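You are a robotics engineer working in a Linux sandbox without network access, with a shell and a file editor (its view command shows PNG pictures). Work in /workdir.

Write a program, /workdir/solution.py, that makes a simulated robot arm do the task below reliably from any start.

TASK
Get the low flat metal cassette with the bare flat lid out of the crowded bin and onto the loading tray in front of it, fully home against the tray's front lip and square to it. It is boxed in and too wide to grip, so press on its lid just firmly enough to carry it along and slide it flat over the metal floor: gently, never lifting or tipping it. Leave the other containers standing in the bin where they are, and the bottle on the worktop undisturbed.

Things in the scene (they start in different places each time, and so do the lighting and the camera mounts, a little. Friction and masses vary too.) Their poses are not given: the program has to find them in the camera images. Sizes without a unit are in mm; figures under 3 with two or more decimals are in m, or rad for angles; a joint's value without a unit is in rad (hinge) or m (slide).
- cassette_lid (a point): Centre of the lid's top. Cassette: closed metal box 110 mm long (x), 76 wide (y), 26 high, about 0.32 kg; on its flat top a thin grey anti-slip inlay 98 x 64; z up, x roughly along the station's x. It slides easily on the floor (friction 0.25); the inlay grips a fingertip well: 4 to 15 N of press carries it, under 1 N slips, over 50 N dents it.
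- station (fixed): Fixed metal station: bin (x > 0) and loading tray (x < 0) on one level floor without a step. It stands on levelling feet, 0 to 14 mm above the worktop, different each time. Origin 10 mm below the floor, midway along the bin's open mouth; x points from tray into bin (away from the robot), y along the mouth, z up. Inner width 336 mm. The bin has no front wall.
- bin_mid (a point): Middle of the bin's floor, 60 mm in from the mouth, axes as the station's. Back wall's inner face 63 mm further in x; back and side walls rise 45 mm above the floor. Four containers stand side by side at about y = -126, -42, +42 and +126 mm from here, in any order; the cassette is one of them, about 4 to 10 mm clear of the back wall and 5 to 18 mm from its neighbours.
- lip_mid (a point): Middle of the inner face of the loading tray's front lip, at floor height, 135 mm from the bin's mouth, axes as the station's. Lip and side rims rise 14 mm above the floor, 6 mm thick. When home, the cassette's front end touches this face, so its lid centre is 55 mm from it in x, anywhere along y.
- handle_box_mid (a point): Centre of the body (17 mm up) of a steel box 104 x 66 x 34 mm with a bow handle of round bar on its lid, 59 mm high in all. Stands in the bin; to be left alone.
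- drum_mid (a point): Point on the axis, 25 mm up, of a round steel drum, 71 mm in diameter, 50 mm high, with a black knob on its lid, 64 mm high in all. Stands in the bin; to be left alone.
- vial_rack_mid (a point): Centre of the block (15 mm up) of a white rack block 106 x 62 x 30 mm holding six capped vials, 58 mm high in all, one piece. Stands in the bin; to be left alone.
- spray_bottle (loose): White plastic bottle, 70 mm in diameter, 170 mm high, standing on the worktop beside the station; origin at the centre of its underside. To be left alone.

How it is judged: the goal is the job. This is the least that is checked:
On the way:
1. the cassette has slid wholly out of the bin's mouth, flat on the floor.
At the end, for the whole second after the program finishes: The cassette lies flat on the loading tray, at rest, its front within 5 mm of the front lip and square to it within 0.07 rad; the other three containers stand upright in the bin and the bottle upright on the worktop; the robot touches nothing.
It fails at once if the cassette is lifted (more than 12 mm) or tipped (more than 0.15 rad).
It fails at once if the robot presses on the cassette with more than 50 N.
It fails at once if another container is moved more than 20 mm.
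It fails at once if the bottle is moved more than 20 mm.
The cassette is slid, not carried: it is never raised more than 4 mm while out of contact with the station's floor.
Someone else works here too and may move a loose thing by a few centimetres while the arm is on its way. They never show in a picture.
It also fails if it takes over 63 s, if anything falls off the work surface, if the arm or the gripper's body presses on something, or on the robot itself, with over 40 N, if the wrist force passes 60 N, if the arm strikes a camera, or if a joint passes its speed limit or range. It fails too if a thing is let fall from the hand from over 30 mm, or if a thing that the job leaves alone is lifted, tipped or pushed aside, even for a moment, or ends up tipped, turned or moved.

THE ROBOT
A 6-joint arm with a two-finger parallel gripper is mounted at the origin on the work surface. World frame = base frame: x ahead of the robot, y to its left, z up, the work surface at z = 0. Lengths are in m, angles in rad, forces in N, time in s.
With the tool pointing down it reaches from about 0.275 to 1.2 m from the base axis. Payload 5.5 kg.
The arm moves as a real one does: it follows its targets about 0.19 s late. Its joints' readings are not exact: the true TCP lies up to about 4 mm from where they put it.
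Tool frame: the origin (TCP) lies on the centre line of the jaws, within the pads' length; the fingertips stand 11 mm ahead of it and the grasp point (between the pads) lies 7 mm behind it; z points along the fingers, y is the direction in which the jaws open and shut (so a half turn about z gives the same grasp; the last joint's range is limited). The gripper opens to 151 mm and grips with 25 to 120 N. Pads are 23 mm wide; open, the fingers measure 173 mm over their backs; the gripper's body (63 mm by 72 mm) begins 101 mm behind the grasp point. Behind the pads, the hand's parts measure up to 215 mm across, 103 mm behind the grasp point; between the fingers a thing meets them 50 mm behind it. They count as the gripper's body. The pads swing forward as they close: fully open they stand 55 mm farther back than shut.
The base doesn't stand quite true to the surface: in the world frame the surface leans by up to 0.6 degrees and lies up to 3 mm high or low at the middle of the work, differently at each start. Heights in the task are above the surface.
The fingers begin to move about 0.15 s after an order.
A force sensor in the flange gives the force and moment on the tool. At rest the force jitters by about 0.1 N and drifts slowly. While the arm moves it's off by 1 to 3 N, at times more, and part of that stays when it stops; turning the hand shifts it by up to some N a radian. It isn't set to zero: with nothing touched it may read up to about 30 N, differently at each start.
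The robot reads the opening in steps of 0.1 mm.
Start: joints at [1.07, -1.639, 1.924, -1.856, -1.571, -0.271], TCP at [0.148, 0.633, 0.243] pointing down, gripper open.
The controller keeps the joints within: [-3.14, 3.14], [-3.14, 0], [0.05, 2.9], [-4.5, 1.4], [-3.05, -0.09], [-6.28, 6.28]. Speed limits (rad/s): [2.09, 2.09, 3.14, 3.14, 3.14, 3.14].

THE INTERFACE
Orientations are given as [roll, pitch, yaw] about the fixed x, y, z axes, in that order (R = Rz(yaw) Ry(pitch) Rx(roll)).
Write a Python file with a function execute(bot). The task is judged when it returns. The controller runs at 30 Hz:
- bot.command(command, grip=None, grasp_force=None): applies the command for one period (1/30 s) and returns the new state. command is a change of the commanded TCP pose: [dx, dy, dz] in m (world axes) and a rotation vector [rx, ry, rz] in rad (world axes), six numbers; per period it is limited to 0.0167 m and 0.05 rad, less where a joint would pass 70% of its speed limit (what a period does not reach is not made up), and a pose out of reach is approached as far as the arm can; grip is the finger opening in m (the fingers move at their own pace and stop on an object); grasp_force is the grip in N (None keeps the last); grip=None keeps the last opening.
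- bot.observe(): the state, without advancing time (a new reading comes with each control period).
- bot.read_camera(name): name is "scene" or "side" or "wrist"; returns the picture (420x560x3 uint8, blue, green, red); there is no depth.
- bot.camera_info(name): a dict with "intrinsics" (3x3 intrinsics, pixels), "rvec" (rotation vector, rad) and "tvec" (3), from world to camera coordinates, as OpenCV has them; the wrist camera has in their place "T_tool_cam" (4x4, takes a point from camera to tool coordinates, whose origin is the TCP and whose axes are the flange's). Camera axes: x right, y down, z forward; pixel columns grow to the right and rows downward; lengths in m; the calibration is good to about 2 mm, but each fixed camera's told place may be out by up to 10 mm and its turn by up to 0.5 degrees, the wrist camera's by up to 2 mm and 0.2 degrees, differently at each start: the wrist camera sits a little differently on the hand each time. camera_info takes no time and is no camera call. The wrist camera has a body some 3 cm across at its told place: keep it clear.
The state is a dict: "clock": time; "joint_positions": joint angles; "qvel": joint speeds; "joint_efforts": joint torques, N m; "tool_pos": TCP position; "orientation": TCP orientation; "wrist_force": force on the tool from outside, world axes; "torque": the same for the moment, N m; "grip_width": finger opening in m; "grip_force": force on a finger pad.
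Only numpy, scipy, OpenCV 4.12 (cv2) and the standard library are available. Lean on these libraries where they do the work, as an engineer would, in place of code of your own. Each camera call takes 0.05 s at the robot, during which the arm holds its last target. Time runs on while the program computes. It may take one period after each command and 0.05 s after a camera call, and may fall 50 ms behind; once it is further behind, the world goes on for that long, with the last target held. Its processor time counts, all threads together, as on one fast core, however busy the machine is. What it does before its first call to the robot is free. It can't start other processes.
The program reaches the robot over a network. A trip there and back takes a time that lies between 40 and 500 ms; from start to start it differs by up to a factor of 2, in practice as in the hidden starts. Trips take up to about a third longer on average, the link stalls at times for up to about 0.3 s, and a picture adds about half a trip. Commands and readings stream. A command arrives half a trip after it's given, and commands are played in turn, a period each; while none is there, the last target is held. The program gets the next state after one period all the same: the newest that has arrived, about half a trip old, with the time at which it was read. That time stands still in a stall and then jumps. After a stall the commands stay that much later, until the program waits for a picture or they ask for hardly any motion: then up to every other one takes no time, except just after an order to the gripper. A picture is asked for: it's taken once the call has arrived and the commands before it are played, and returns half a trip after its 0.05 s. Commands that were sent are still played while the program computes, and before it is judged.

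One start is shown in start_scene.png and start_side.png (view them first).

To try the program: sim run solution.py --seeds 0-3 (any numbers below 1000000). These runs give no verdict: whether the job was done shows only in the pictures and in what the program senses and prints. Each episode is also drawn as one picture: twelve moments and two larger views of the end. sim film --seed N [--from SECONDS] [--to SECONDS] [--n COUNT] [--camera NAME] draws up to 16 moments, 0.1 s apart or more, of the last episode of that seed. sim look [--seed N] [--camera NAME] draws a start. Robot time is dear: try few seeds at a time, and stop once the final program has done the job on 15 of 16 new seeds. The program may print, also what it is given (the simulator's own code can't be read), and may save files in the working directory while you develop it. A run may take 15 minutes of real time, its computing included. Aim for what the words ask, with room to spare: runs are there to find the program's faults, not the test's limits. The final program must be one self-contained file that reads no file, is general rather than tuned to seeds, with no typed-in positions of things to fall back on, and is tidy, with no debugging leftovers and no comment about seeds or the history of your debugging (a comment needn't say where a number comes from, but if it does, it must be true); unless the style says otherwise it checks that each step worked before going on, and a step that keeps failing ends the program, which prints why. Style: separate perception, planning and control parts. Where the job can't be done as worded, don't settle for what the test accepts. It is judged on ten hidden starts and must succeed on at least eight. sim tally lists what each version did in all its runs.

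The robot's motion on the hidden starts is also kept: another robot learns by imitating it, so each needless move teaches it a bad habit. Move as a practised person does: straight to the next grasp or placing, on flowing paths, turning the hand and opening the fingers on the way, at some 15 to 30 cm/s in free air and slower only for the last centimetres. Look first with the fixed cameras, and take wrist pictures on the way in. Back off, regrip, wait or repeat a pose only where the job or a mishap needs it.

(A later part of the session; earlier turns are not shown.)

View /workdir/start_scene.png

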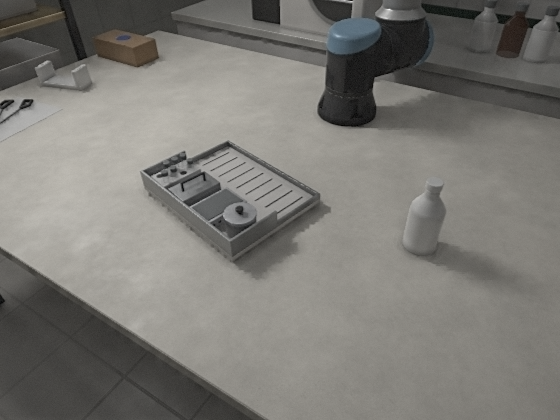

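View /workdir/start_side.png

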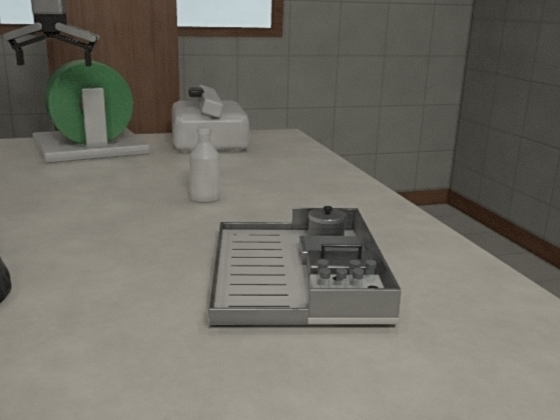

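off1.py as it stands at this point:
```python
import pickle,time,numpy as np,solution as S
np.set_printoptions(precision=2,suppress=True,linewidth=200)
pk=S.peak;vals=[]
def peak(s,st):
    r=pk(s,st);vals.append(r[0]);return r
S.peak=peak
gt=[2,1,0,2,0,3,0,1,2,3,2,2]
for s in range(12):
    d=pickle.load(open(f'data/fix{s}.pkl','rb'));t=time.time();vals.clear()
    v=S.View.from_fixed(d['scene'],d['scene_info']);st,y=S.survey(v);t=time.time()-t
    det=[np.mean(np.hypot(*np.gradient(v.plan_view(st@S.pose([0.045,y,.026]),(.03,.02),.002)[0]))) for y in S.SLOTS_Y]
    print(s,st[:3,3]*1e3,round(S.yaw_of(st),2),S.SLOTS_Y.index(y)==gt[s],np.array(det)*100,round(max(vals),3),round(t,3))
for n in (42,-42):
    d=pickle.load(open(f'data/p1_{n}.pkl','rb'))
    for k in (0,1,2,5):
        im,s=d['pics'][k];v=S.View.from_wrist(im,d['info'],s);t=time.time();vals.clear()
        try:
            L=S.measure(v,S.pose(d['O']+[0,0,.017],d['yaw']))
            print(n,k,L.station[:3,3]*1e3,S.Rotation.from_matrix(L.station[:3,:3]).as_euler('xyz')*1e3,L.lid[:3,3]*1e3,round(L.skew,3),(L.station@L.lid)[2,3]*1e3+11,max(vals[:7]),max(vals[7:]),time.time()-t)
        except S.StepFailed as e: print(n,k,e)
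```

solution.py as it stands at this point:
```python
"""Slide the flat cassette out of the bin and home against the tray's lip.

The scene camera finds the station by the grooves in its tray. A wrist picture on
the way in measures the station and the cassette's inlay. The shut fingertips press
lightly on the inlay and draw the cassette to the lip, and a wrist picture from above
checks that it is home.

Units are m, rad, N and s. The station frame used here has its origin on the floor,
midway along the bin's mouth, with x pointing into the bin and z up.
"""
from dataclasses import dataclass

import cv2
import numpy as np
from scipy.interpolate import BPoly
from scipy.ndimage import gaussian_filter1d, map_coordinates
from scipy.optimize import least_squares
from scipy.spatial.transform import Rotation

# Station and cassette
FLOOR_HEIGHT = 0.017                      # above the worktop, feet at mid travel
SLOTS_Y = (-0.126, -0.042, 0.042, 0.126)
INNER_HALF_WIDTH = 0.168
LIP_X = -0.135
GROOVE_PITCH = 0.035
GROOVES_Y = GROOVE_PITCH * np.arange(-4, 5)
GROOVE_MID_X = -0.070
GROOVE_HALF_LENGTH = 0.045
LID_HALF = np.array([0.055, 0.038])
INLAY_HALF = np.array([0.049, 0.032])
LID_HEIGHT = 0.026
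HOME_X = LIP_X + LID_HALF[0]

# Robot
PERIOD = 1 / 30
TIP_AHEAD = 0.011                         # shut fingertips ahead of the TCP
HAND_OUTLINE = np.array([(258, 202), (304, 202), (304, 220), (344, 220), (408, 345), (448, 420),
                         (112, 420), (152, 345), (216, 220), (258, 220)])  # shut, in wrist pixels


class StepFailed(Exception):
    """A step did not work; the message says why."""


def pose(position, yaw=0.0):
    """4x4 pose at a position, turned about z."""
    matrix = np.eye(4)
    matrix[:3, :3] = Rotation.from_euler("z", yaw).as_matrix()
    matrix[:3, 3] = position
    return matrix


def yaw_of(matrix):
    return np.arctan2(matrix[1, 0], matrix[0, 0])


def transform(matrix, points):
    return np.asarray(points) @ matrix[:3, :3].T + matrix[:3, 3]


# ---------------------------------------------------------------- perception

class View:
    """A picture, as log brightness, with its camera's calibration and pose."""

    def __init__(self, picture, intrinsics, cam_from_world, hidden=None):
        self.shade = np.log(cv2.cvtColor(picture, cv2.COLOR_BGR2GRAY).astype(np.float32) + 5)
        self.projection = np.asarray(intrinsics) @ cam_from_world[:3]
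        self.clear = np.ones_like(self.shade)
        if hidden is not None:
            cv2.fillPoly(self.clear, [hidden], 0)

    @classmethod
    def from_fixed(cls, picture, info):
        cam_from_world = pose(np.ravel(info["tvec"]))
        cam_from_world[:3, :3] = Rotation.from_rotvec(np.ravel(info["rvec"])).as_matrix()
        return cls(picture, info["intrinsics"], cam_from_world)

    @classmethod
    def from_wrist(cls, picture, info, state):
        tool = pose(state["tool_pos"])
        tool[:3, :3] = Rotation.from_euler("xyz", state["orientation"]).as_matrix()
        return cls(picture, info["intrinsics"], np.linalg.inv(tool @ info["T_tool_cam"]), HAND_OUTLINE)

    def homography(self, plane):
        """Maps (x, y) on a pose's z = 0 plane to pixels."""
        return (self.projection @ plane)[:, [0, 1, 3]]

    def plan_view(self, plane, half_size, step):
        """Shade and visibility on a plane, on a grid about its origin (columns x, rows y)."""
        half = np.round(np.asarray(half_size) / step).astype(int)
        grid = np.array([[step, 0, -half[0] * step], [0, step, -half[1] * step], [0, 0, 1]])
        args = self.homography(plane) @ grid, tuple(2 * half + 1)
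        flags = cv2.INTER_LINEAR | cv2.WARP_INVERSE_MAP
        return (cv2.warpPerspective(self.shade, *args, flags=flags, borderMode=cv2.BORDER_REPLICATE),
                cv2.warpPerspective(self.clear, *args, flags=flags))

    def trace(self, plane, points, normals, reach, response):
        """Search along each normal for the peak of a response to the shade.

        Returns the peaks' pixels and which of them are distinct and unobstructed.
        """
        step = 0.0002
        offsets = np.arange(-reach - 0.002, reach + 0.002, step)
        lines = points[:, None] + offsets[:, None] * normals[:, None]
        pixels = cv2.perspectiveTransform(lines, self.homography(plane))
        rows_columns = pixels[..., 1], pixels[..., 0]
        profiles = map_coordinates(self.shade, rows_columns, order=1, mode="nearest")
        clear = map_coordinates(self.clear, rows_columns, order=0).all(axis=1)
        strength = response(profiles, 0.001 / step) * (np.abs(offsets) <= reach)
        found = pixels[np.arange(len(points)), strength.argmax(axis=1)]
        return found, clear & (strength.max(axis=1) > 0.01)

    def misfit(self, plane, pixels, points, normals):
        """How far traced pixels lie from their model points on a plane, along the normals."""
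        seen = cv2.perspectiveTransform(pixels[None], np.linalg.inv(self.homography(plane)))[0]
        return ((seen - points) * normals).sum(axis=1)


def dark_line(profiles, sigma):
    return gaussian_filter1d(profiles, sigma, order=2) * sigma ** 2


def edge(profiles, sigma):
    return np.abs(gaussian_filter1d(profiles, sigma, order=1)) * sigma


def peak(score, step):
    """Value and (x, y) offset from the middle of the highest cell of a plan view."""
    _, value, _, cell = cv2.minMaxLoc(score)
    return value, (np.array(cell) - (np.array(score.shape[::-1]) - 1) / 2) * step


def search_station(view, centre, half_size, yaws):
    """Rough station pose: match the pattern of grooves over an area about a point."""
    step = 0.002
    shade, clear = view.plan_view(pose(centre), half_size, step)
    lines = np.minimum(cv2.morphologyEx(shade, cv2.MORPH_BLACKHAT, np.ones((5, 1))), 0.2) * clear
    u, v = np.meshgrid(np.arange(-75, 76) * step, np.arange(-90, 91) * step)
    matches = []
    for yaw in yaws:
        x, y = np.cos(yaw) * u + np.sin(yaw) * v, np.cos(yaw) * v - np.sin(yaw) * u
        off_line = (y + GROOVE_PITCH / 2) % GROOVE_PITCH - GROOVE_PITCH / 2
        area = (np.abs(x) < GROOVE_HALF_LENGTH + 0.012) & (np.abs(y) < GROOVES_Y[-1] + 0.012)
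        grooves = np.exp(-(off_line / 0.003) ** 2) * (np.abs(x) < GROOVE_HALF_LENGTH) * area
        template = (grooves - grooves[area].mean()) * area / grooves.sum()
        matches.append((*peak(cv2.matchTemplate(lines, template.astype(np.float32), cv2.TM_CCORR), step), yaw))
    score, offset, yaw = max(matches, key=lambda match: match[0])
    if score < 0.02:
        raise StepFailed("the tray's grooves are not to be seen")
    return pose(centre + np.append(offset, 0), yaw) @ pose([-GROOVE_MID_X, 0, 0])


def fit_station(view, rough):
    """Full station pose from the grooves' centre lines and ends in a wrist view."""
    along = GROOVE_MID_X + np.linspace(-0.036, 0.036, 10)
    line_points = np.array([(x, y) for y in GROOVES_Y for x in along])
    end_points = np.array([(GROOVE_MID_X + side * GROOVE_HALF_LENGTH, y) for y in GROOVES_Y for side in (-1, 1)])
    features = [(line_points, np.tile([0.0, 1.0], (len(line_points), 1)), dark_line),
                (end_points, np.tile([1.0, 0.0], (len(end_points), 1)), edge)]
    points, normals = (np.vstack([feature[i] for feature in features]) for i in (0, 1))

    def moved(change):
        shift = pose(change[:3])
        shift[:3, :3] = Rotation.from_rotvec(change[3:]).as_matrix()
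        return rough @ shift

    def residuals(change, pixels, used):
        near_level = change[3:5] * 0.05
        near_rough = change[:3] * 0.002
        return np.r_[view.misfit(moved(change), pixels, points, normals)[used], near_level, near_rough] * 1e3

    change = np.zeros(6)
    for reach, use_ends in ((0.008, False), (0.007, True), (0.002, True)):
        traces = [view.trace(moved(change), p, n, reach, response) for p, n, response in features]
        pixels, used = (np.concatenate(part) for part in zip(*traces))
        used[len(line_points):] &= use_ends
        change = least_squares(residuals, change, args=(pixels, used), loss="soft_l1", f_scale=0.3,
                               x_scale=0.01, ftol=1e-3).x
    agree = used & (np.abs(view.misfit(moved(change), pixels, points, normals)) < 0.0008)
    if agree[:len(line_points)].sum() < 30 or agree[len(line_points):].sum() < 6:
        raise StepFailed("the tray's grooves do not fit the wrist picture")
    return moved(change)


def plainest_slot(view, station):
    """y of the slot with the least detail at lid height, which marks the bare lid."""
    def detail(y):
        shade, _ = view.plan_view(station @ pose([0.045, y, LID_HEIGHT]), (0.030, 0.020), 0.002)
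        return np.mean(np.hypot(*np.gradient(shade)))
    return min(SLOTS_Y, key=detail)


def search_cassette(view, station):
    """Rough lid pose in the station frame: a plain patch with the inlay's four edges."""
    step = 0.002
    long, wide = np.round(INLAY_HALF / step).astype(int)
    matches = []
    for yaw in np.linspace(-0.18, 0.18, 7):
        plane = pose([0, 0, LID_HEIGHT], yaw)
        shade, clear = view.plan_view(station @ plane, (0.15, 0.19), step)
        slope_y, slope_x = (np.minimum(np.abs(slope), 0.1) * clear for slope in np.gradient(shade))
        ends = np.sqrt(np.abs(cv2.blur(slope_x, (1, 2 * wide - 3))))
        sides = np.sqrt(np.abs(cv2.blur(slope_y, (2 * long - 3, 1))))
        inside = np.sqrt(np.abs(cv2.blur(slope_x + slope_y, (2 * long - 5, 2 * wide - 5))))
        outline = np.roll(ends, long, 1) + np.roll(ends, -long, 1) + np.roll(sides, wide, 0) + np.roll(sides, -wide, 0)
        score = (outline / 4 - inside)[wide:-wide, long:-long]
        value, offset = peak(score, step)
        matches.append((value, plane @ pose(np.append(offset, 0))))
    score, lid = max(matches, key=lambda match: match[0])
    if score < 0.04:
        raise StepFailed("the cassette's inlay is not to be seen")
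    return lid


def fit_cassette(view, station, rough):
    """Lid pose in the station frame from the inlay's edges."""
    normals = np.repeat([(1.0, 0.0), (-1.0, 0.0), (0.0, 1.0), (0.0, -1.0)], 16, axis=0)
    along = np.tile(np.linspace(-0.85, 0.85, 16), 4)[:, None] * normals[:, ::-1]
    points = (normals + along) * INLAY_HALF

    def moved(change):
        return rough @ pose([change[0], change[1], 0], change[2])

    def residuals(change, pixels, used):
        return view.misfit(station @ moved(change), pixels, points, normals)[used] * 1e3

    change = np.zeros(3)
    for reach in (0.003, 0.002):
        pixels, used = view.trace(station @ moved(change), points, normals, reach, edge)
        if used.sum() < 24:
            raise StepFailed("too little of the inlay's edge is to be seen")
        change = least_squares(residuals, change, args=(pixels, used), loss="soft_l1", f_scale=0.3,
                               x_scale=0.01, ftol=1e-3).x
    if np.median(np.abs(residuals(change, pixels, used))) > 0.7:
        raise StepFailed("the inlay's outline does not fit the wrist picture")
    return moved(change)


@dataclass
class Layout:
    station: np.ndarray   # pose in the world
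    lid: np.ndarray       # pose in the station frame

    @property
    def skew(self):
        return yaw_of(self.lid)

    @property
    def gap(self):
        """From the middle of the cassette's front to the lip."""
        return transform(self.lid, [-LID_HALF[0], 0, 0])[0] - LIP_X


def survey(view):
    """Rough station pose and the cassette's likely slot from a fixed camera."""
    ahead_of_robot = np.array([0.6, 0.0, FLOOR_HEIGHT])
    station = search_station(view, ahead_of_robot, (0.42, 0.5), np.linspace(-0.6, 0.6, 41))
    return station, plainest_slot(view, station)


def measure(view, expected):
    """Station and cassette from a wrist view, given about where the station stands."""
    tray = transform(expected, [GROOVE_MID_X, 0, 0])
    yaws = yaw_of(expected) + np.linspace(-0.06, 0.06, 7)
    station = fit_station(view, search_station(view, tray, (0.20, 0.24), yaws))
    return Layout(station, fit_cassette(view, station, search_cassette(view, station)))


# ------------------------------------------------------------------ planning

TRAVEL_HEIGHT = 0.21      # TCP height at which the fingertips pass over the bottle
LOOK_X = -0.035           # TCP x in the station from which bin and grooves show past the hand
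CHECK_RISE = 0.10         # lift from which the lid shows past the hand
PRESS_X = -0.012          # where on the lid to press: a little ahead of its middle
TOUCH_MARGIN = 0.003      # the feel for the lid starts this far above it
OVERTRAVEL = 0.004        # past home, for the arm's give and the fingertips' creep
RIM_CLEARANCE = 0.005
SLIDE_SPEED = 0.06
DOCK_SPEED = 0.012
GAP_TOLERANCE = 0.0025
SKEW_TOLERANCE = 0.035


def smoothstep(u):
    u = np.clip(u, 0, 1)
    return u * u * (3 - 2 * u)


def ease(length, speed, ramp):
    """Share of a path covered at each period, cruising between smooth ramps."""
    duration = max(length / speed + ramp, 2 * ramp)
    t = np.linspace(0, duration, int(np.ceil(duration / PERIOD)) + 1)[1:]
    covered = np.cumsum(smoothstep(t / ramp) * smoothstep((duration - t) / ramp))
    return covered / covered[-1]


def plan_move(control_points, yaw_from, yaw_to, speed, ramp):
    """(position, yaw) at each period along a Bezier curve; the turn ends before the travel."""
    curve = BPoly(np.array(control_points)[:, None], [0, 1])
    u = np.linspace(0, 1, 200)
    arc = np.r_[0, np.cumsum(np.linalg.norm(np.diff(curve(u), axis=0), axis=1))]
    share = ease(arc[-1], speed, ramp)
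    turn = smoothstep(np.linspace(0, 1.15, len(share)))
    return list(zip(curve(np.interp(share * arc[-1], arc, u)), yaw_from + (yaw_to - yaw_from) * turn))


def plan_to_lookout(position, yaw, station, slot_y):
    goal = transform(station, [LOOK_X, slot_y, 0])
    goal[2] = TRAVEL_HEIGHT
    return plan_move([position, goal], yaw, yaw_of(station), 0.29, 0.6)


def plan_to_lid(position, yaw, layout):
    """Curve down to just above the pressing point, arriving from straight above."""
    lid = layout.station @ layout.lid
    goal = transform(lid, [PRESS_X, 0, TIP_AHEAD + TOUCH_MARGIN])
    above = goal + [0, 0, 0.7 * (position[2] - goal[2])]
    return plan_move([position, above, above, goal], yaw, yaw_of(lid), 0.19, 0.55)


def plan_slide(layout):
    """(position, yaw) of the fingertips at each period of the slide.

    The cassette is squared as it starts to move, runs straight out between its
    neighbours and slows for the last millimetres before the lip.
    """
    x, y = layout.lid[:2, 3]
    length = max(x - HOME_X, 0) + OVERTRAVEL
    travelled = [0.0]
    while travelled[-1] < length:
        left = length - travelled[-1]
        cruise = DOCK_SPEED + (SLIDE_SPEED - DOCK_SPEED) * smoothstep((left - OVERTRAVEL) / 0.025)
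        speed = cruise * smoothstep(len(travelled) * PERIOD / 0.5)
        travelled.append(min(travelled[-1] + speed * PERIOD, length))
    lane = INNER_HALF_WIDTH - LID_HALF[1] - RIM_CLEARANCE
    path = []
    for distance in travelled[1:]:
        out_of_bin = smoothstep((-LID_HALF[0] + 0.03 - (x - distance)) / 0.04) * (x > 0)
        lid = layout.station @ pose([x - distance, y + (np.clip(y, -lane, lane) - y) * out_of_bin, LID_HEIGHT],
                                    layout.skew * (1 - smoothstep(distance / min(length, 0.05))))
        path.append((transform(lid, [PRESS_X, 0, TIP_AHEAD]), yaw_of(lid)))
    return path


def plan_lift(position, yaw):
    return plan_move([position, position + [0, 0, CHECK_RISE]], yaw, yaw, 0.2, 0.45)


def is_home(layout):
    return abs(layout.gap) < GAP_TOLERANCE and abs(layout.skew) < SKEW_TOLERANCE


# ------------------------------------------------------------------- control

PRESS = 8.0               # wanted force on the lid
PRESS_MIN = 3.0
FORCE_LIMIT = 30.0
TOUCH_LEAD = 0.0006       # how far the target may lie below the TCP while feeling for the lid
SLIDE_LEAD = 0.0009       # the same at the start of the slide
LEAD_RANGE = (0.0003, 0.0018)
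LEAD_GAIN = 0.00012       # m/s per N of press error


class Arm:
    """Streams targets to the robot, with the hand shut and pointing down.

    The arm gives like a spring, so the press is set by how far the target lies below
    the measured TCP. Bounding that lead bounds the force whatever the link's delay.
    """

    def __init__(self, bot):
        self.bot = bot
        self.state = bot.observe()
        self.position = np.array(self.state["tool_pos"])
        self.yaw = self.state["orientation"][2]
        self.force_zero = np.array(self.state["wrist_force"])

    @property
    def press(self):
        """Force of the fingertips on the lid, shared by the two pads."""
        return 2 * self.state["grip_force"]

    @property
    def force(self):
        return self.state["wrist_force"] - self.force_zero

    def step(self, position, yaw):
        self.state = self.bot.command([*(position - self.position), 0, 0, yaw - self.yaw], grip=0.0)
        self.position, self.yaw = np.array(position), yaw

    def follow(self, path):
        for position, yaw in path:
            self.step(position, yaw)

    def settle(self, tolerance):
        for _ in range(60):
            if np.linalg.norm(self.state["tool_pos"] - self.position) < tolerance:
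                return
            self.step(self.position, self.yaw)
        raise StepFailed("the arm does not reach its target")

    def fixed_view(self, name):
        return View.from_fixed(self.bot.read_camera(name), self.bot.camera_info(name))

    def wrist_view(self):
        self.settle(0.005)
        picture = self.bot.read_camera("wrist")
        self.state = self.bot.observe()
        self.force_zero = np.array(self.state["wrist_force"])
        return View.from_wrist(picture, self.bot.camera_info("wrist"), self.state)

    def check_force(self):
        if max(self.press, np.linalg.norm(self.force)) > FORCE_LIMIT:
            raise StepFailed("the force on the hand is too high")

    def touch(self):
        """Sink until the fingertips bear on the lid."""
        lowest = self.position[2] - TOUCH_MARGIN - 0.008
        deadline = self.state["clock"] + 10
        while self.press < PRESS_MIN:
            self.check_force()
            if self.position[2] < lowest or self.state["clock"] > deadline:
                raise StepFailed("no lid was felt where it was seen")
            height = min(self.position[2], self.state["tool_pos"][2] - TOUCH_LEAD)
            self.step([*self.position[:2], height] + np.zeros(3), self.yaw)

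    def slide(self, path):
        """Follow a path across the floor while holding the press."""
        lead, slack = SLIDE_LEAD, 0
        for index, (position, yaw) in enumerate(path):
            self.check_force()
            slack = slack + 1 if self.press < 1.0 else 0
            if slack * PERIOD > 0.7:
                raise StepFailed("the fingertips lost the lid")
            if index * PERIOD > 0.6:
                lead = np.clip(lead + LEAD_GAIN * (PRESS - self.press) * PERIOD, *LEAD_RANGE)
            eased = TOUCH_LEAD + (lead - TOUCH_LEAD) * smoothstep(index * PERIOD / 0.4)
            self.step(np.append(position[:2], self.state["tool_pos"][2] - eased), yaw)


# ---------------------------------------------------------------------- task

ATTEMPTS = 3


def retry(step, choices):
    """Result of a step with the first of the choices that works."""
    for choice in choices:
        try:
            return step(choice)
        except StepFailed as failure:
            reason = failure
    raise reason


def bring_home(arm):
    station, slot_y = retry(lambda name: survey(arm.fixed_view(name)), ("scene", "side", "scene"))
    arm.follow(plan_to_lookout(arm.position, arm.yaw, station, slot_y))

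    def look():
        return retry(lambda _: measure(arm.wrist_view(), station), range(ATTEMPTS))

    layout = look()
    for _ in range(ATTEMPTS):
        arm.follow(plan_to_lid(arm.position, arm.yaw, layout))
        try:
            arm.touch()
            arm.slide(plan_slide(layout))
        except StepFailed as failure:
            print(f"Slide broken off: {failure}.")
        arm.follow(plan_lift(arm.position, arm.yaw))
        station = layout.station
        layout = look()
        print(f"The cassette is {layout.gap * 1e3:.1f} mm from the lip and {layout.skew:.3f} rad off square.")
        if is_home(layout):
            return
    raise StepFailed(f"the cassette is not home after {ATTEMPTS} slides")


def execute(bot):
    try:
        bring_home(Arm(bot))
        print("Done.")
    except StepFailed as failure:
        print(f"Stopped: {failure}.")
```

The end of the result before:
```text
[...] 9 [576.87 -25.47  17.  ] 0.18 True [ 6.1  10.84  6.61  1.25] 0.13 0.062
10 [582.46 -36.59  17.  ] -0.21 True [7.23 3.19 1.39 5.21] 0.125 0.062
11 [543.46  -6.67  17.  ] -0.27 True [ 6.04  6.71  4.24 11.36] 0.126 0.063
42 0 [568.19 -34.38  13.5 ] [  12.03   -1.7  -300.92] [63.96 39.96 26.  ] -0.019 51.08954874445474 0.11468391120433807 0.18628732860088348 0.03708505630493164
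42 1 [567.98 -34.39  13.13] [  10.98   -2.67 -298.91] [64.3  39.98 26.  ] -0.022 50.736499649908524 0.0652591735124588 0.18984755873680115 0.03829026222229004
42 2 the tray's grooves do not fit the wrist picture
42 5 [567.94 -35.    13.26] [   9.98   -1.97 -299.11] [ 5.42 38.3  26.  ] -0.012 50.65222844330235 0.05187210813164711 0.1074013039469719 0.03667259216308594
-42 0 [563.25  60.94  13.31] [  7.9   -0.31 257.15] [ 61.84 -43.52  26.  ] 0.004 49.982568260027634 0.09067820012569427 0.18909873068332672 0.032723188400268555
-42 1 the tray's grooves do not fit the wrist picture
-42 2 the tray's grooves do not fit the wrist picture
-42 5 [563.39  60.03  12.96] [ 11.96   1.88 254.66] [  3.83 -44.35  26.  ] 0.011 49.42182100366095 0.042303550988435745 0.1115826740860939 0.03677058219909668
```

```bash
cd /workdir; python3 - <<'E'
import pickle,cv2,numpy as np,solution as S
rows=[]
for s in (4,1):
    d=pickle.load(open(f'data/fix{s}.pkl','rb'));v=S.View.from_fixed(d['scene'],d['scene_info']);st,y=S.survey(v)
    sh,_=v.plan_view(st,(.2,.25),.002);l=np.minimum(cv2.morphologyEx(sh,cv2.MORPH_BLACKHAT,np.ones((5,1))),.2)
    rows+=[np.exp(sh),l*1200]
cv2.imwrite('pics/r.png',cv2.resize(np.hstack(rows),None,fx=2.4,fy=2.4))
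E
```

View /workdir/pics/r.png

```text
[ WARN:0@0.409] global loadsave.cpp:1063 imwrite_ Unsupported depth image for selected encoder is fallbacked to CV_8U.
```

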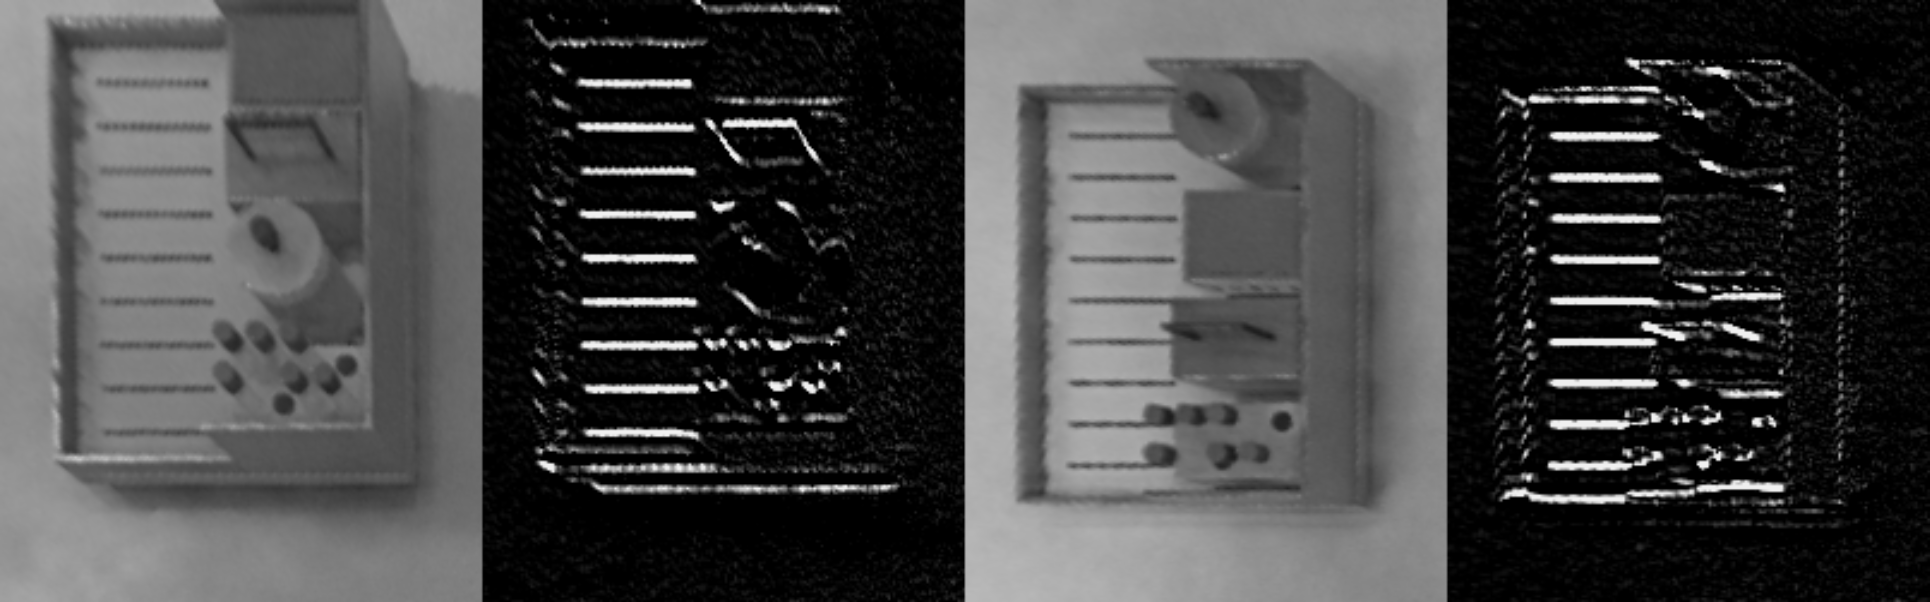

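```bash
cd /workdir; python3 - <<'E'
s=open('solution.py').read()
s=s.replace('''def fit_station(''','''def centre_on_tray(view, station):
    """Undo a match that is out by one groove: between true grooves the floor is plain."""
    def clutter(candidate):
        gaps = [view.plan_view(candidate @ pose([GROOVE_MID_X, y + GROOVE_PITCH / 2, 0]), (0.034, 0.008), 0.002)
                for y in GROOVES_Y[:-1]]
        floor = np.concatenate([shade[clear > 0.99] for shade, clear in gaps])
        return np.mean(np.abs(floor - np.median(floor)))
    return min((station @ pose([0, shift * GROOVE_PITCH, 0]) for shift in (-1, 0, 1)), key=clutter)


def fit_station(''')
open('/tmp/v.py','w').write(s)
E
cat > off2.py <<'E'
import pickle,numpy as np,solution as S
from solution import *
np.set_printoptions(precision=2,suppress=True,linewidth=200)
def cl(view,st):
    out=[]
    for y in GROOVE_PITCH*(np.arange(-5,5)+.5):
        sh,c=view.plan_view(st@pose([GROOVE_MID_X-.008,y,0]),(.03,.010),.002)
        out.append(np.mean(np.abs(np.gradient(sh,axis=0))*(c>.99)))
    return np.array(out)*100
for s in range(12):
    d=pickle.load(open(f'data/fix{s}.pkl','rb'))
    v=S.View.from_fixed(d['scene'],d['scene_info']);st,y=S.survey(v);print(s,cl(v,st))
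for n in (42,-42):
    d=pickle.load(open(f'data/p1_{n}.pkl','rb'))
    for k in (0,1):
        im,s=d['pics'][k];v=S.View.from_wrist(im,d['info'],s)
        st=search_station(v,d['O']+[-.07,0,.017],(.2,.24),d['yaw']+np.linspace(-.06,.06,7));print(n,k,st[:3,3]*1e3,cl(v,st))
E
python3 off2.py
```

```text
0 [4.92 0.74 0.67 0.48 0.54 0.5  0.46 0.5  0.4  7.69]
1 [5.88 0.9  0.56 0.56 0.64 0.59 0.58 1.13 1.27 6.09]
2 [6.35 1.08 0.78 0.62 0.48 0.45 0.53 0.67 0.73 4.68]
3 [4.   0.42 0.53 0.45 0.46 0.49 0.6  0.59 0.56 9.57]
4 [3.56 1.56 0.77 0.54 0.5  0.51 0.63 1.25 5.77 5.66]
5 [3.29 0.42 0.43 0.47 0.49 0.51 0.51 0.56 0.55 7.96]
6 [3.89 0.51 0.56 0.53 0.47 0.56 0.51 0.51 0.56 3.9 ]
7 [4.33 0.56 0.58 0.54 0.56 0.55 0.57 0.64 0.74 8.37]
8 [4.82 0.41 0.48 0.42 0.45 0.43 0.52 0.46 0.53 3.64]
9 [5.45 0.52 0.66 0.53 0.49 0.54 0.55 0.56 0.54 6.47]
10 [4.06 0.53 0.43 0.42 0.39 0.44 0.47 0.42 0.52 5.16]
11 [ 4.37  0.53  0.45  0.45  0.41  0.43  0.45  0.43  0.47 15.91]
42 0 [570.61 -34.15  17.  ] [5.61 0.46 0.53 0.45 0.37 0.26 0.37 0.43 0.44 9.43]
42 1 [572.2  -35.49  17.  ] [5.4  0.5  0.43 0.19 0.04 0.01 0.   0.09 0.16 9.78]
-42 0 [567.    62.81  17.  ] [4.59 0.39 0.29 0.23 0.13 0.25 0.3  0.37 0.41 9.33]
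-42 1 [565.    60.81  17.  ] [3.74 0.01 0.   0.   0.   0.   0.05 0.3  0.39 8.8 ]
```

```bash
cd /workdir; python3 - <<'E'
s=open('solution.py').read()
s=s.replace('''    return pose(centre + np.append(offset, 0), yaw) @ pose([-GROOVE_MID_X, 0, 0])
''','''    return centre_on_tray(view, pose(centre + np.append(offset, 0), yaw) @ pose([-GROOVE_MID_X, 0, 0]))
''')
s=s.replace('''def search_station(''','''def centre_on_tray(view, station):
    """Undo a match that is out by one groove: between true grooves the floor is plain."""
    clutter = []
    for y in GROOVE_PITCH * (np.arange(-5, 5) + 0.5):
        shade, clear = view.plan_view(station @ pose([GROOVE_MID_X - 0.008, y, 0]), (0.03, 0.01), 0.002)
        clutter.append(np.mean(np.abs(np.gradient(shade, axis=0)) * clear))
    shift = np.convolve(clutter, np.ones(len(GROOVES_Y) - 1), "valid").argmin() - 1
    return station @ pose([0, shift * GROOVE_PITCH, 0])


def search_station(''')
s=s.replace('def fit_station(view, rough):','def fit_station(view, rough, grooves_y):')
s=s.replace('for y in GROOVES_Y for x in along','for y in grooves_y for x in along').replace('for y in GROOVES_Y for side in','for y in grooves_y for side in')
s=s.replace('agree[len(line_points):].sum() < 6','agree[len(line_points):].sum() < 5')
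s=s.replace('''    station = fit_station(view, search_station(view, tray, (0.20, 0.24), yaws))
    return Layout(station, fit_cassette(view, station, search_cassette(view, station)))
''','''    station = fit_station(view, search_station(view, tray, (0.20, 0.24), yaws), GROOVES_Y)
    return Layout(station, fit_cassette(view, station, search_cassette(view, station)))


def remeasure(view, before):
    """Station and cassette after a slide, leaving out the grooves in the cassette's lane."""
    uncovered = GROOVES_Y[np.abs(GROOVES_Y - before.lid[1, 3]) > LID_HALF[1] + 0.012]
    station = fit_station(view, before.station, uncovered)
    return Layout(station, fit_cassette(view, station, search_cassette(view, station)))
''')
s=s.replace('''
    def look():
        return retry(lambda _: measure(arm.wrist_view(), station), range(ATTEMPTS))

    layout = look()
''','''    layout = retry(lambda _: measure(arm.wrist_view(), station), range(ATTEMPTS))
''').replace('''        station = layout.station
        layout = look()
''','''        layout = retry(lambda _: remeasure(arm.wrist_view(), layout), range(ATTEMPTS))
''')
open('solution.py','w').write(s)
E
cat > wrap.txt <<'E'

_execute=execute
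def execute(bot):
    import pickle,time
    log=[];pics=[];arms=[]
    class B:
        def observe(s): return bot.observe()
        def camera_info(s,n): return bot.camera_info(n)
        def read_camera(s,n):
            im=bot.read_camera(n);pics.append((n,im,bot.observe(),bot.camera_info(n),len(log)));return im
        def command(s,c,**k):
            r=bot.command(c,**k);log.append((np.array(c,float),r));return r
    s0=bot.observe()
    try: _execute(B())
    finally:
        fn=f'/workdir/data/r{time.time():.5f}_{np.random.default_rng().integers(1e6)}.pkl';pickle.dump(dict(log=log,pics=pics,s0=s0),open(fn,'wb'));print(fn)
E
cat > dev.sh <<'E'
cat solution.py wrap.txt > dev.py; sim run dev.py --seeds $1 > log.txt; grep -v /workdir/data log.txt
python3 - <<'P'
import re,os
for s,f in re.findall(r'seed (\d+): .*?(/workdir/data/\S+)',open('log.txt').read(),re.S): os.rename(f,f'data/run{s}.pkl')
P
E
cat > ana.py <<'E'
import pickle,sys,cv2,numpy as np,solution as S
np.set_printoptions(precision=1,suppress=True,linewidth=220)
ims=[];plots=[]
for s in sys.argv[1:]:
    d=pickle.load(open(f'data/run{s}.pkl','rb'));P=d['pics']
    st,y=S.survey(S.View.from_fixed(P[0][1],P[0][3]))
    W=[p for p in P if p[0]=='wrist'];V=[S.View.from_wrist(p[1],p[3],p[2]) for p in W]
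    L=[]
    try:
        L.append(S.measure(V[0],st));L.append(S.remeasure(V[-1],L[0]))
    except S.StepFailed as e: print(s,e)
    for p,v,l in zip((W[0],W[-1]),(V[0],V[-1]),L+[None,None]):
        im=cv2.resize(p[1],None,fx=1,fy=1)
        if l:
            c=np.array([[[1,1],[1,-1],[-1,-1],[-1,1]]])*S.INLAY_HALF
            for q in cv2.perspectiveTransform(c,v.homography(l.station@l.lid))[0]: cv2.circle(im,tuple(np.round(q).astype(int)),1,(0,0,255),-1)
            for q in cv2.perspectiveTransform(np.array([[[-.135,-.168],[-.135,.168]]]),v.homography(l.station@S.pose([0,0,.014])))[0]: cv2.circle(im,tuple(np.round(q).astype(int)),1,(0,255,0),-1)
        cv2.putText(im,s,(5,20),0,.7,(0,255,255),2);ims.append(im[:340,30:530])
    if not L: continue
    log=d['log'];t=np.array([l[1]['clock'] for l in log]);pad=np.array([2*l[1]['grip_force'] for l in log]);pos=np.array([l[1]['tool_pos'] for l in log])
    F=(np.array([l[1]['wrist_force'] for l in log])-W[0][2]['wrist_force'])@L[0].station[:3,:3]
    on=np.where(pad>1)[0];i0,i1=on[0],on[-1]
    zv=S.transform(L[0].station@L[0].lid,[S.PRESS_X,0,S.TIP_AHEAD])[2]
    mid=pad[i0+10:i1-12]
    print(s,f'slot{"ok" if abs(y-L[0].lid[1,3])<.03 else "BAD"} lid',L[0].lid[:2,3]*1e3,f'skew {L[0].skew:.3f} dz(contact-vision) {(pos[i0,2]-zv)*1e3:.1f} tilt',S.Rotation.from_matrix(L[0].station[:3,:3]).as_euler('xyz')[:2]*1e3,
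      f'press max {pad.max():.1f} mid {mid.min():.1f}..{mid.max():.1f} drag {F[i0:i1,0].max():.1f} side {np.abs(F[i0:i1,1]).max():.1f} t look {W[0][2]["clock"]:.1f} touch {t[i0]:.1f} off {t[i1]:.1f}',
      *( ['| end',L[1].lid[:2,3]*1e3,f'{L[1].skew:.3f}','dst',(L[1].station-L[0].station)[:3,3]*1e3] if len(L)>1 else []))
    pl=np.full((200,500,3),255,np.uint8)
    for f in (0,4,15): cv2.line(pl,(0,170-f*8),(500,170-f*8),(200,200,200))
    for v,c in ((pad,(0,0,0)),(F[:,2],(255,150,0)),(F[:,0],(0,0,255)),(F[:,1],(0,160,0))):
        cv2.polylines(pl,[np.c_[(t-t[i0]+1)*75,170-v*8].astype(np.int32)],False,c)
    cv2.putText(pl,s,(5,20),0,.7,(0,0,0),2);plots.append(pl)
def grid(a,n):
    a=a+[a[0]*0]*(-len(a)%n);return np.vstack([np.hstack(a[i:i+n]) for i in range(0,len(a),n)])
cv2.imwrite('pics/a.png',grid(ims,4));cv2.imwrite('pics/f.png',grid(plots,min(4,len(plots))))
E
python3 off1.py 2>&1 | head -12; bash dev.sh 2-5; python3 ana.py 2 3 4 5
```

View /workdir/pics/a.png

View /workdir/pics/f.png

```text
0 [567.46 -32.67  17.  ] -0.27 True [4.22 9.08 1.65 4.23] 0.126 0.064
1 [583.46  70.67  17.  ] 0.27 True [ 6.11  1.41  7.   10.91] 0.105 0.062
2 [547.99 -20.64  17.  ] -0.24 True [ 1.52 10.81  5.31  7.58] 0.12 0.062
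3 [547.87 -33.8   17.  ] 0.06 True [9.95 4.6  1.   7.54] 0.133 0.061
4 [561.67 -12.64  17.  ] -0.24 True [1.59 4.08 3.84 9.  ] 0.076 0.062
5 [579.5   35.62  17.  ] -0.12 True [ 5.72  6.3  11.8   1.22] 0.138 0.062
6 [569.87 -26.2   17.  ] -0.06 True [2.02 9.25 4.7  5.13] 0.131 0.061
7 [557.21  57.54  17.  ] -0.15 True [9.87 1.45 3.54 5.28] 0.138 0.06
8 [568.87  68.53  17.  ] 0.18 True [ 8.16 13.85  1.65 12.12] 0.121 0.061
9 [576.87 -25.47  17.  ] 0.18 True [ 6.1  10.84  6.61  1.25] 0.13 0.059
10 [582.46 -36.59  17.  ] -0.21 True [7.23 3.19 1.39 5.21] 0.125 0.059
11 [543.46  -6.67  17.  ] -0.27 True [ 6.04  6.71  4.24 11.36] 0.126 0.059
seed 2: ran (16.47 s, 0.07 s of it while the program computed)
  peaks (forces smoothed over 0.04 s; joint_speed as a share of its limit): {'wrist_N': 9.61, 'joint_speed': 0.37}
  printed:
    The cassette is 0.4 mm from the lip and 0.003 rad off square.
    Done.
seed 3: ran (15.14 s, 0.07 s of it while the program computed)
  peaks (forces smoothed over 0.04 s; joint_speed as a share of its limit): {'wrist_N': 10.37, 'joint_speed': 0.32}
  printed:
    The cassette is 0.4 mm from the lip and -0.003 rad off square.
    Done.
seed 4: ran (15.44 s, 0.07 s of it while the program computed)
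  peaks (forces smoothed over 0.04 s; joint_speed as a share of its limit): {'wrist_N': 10.3, 'joint_speed': 0.36}
  printed:
    The cassette is 1.0 mm from the lip and 0.006 rad off square.
    Done.
seed 5: ran (14.65 s, 0.12 s of it while the program computed)
  peaks (forces smoothed over 0.04 s; joint_speed as a share of its limit): {'wrist_N': 9.26, 'joint_speed': 0.27}
  printed:
    The cassette is 1.4 mm from the lip and 0.001 rad off square.
    Done.
seed 2 drawn, picture: /workdir/pics/film_20_2.png
seed 3 drawn, picture: /workdir/pics/film_20_3.png
seed 4 drawn, picture: /workdir/pics/film_20_4.png
seed 5 drawn, picture: /workdir/pics/film_20_5.png
4 run
2 the inlay's outline does not fit the wrist picture
3 slotok lid [60.5 42.1] skew -0.015 dz(contact-vision) -2.4 tilt [  8.8 -15.3] press max 9.8 mid 4.7..9.8 drag 7.2 side 1.7 t look 3.7 touch 8.9 off 12.7 | end [-79.6  41.7] -0.003 dst [0.  0.4 0.9]
4 slotok lid [  62.4 -126.2] skew 0.001 dz(contact-vision) -0.1 tilt [ 3.9 -2.5] press max 9.8 mid 4.0..9.8 drag 6.2 side 1.0 t look 4.6 touch 9.0 off 12.9 | end [ -79. -125.] 0.006 dst [-0.3  0.1 -0.9]
5 slotok lid [ 61.9 120.6] skew -0.014 dz(contact-vision) -0.4 tilt [ 9.1 -7.4] press max 8.9 mid 4.0..8.9 drag 6.6 side 1.9 t look 3.8 touch 8.2 off 12.2 | end [-78.6 126.1] 0.001 dst [-0.5 -0.3 -0.4]
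```

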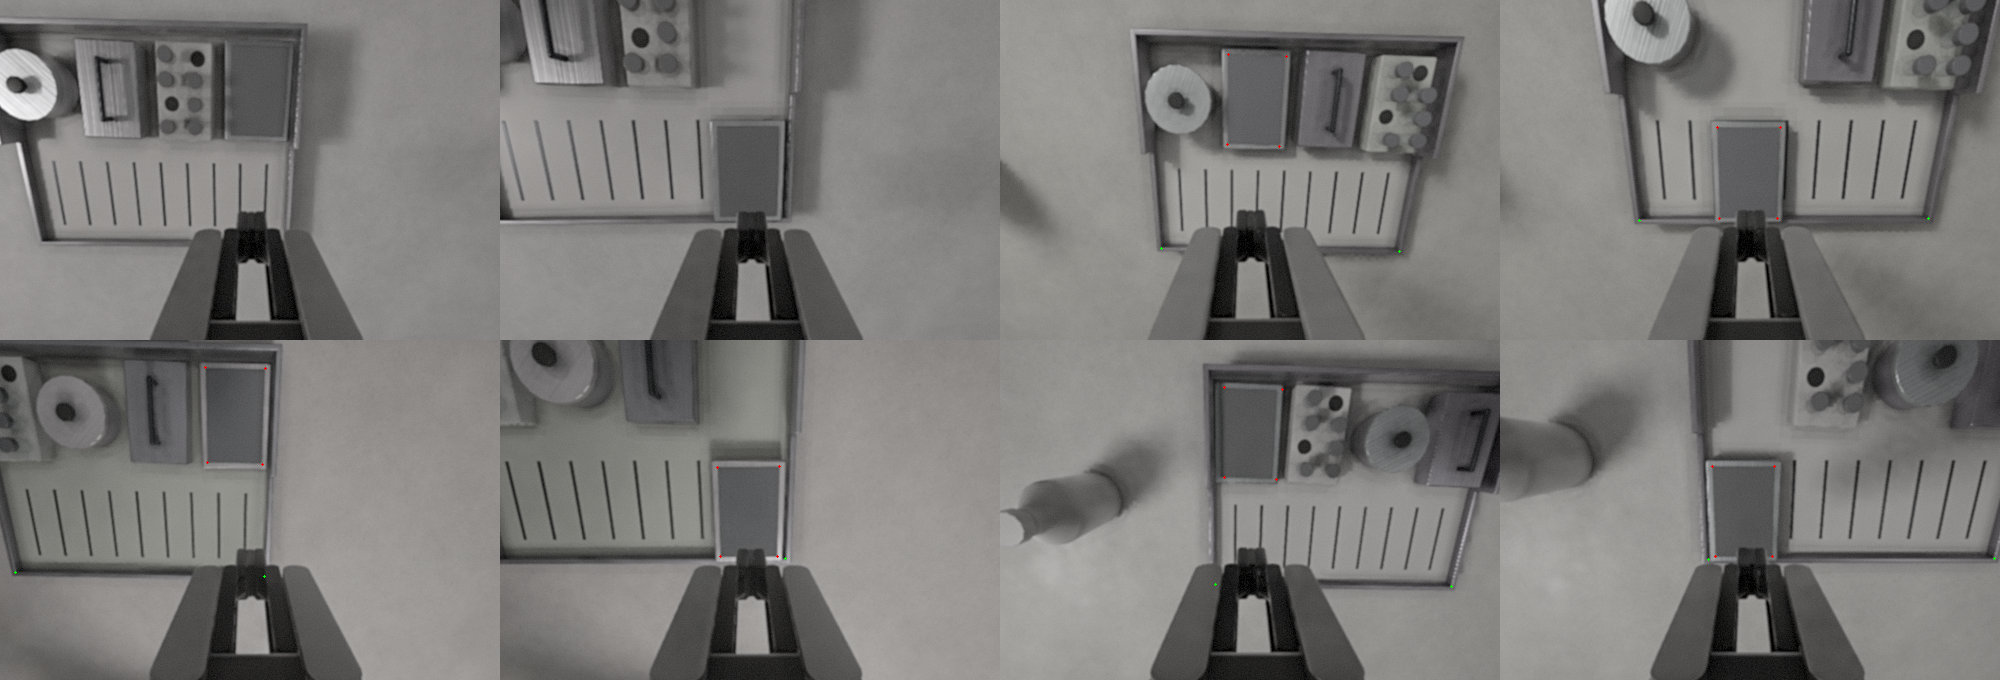

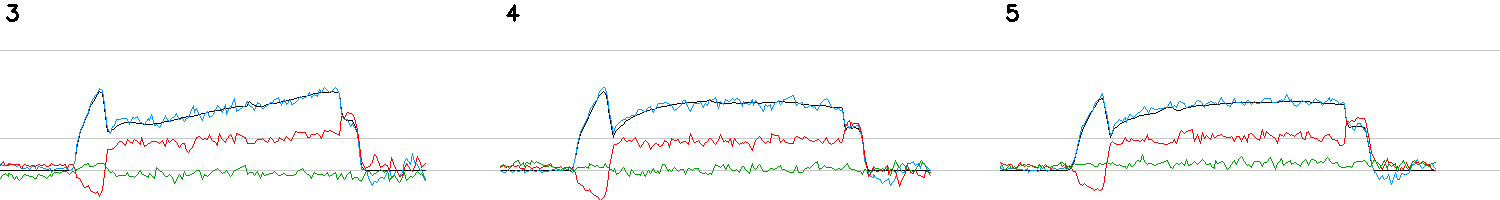

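```bash
cd /workdir; cat > zoom.py <<'E'
import pickle,sys,cv2,numpy as np,solution as S
cols=[]
for s in sys.argv[1:]:
    d=pickle.load(open(f'data/run{s}.pkl','rb'));P=d['pics']
    st,y=S.survey(S.View.from_fixed(P[0][1],P[0][3]))
    p=[p for p in P if p[0]=='wrist'][0];v=S.View.from_wrist(p[1],p[3],p[2])
    st=S.fit_station(v,S.search_station(v,S.transform(st,[-.07,0,0]),(.2,.24),S.yaw_of(st)+np.linspace(-.06,.06,7)),S.GROOVES_Y)
    lid=S.search_cassette(v,st);print(s,lid[:2,3],S.yaw_of(lid))
    H=v.homography(st@lid)@np.array([[0,-.0003,.075],[-.0003,0,.06],[0,0,1]])
    im=cv2.warpPerspective(p[1],H,(400,500),flags=cv2.INTER_CUBIC|cv2.WARP_INVERSE_MAP).astype(float)
    m=np.median(im[200:300,150:250]);ch=im[...,0]-im[...,2]
    cols.append(np.vstack([np.clip((im-m)*2.5+110,0,255),np.clip(np.dstack([ch]*3)*12+100,0,255)]).astype(np.uint8))
cv2.imwrite('pics/z.png',np.hstack(cols))
E
python3 zoom.py 2 3 4 5
```

View /workdir/pics/z.png

```text
2 [ 0.06  -0.126] 0.0
3 [0.06  0.042] 0.0
4 [ 0.062 -0.126] 0.0
5 [0.062 0.122] 0.0
```

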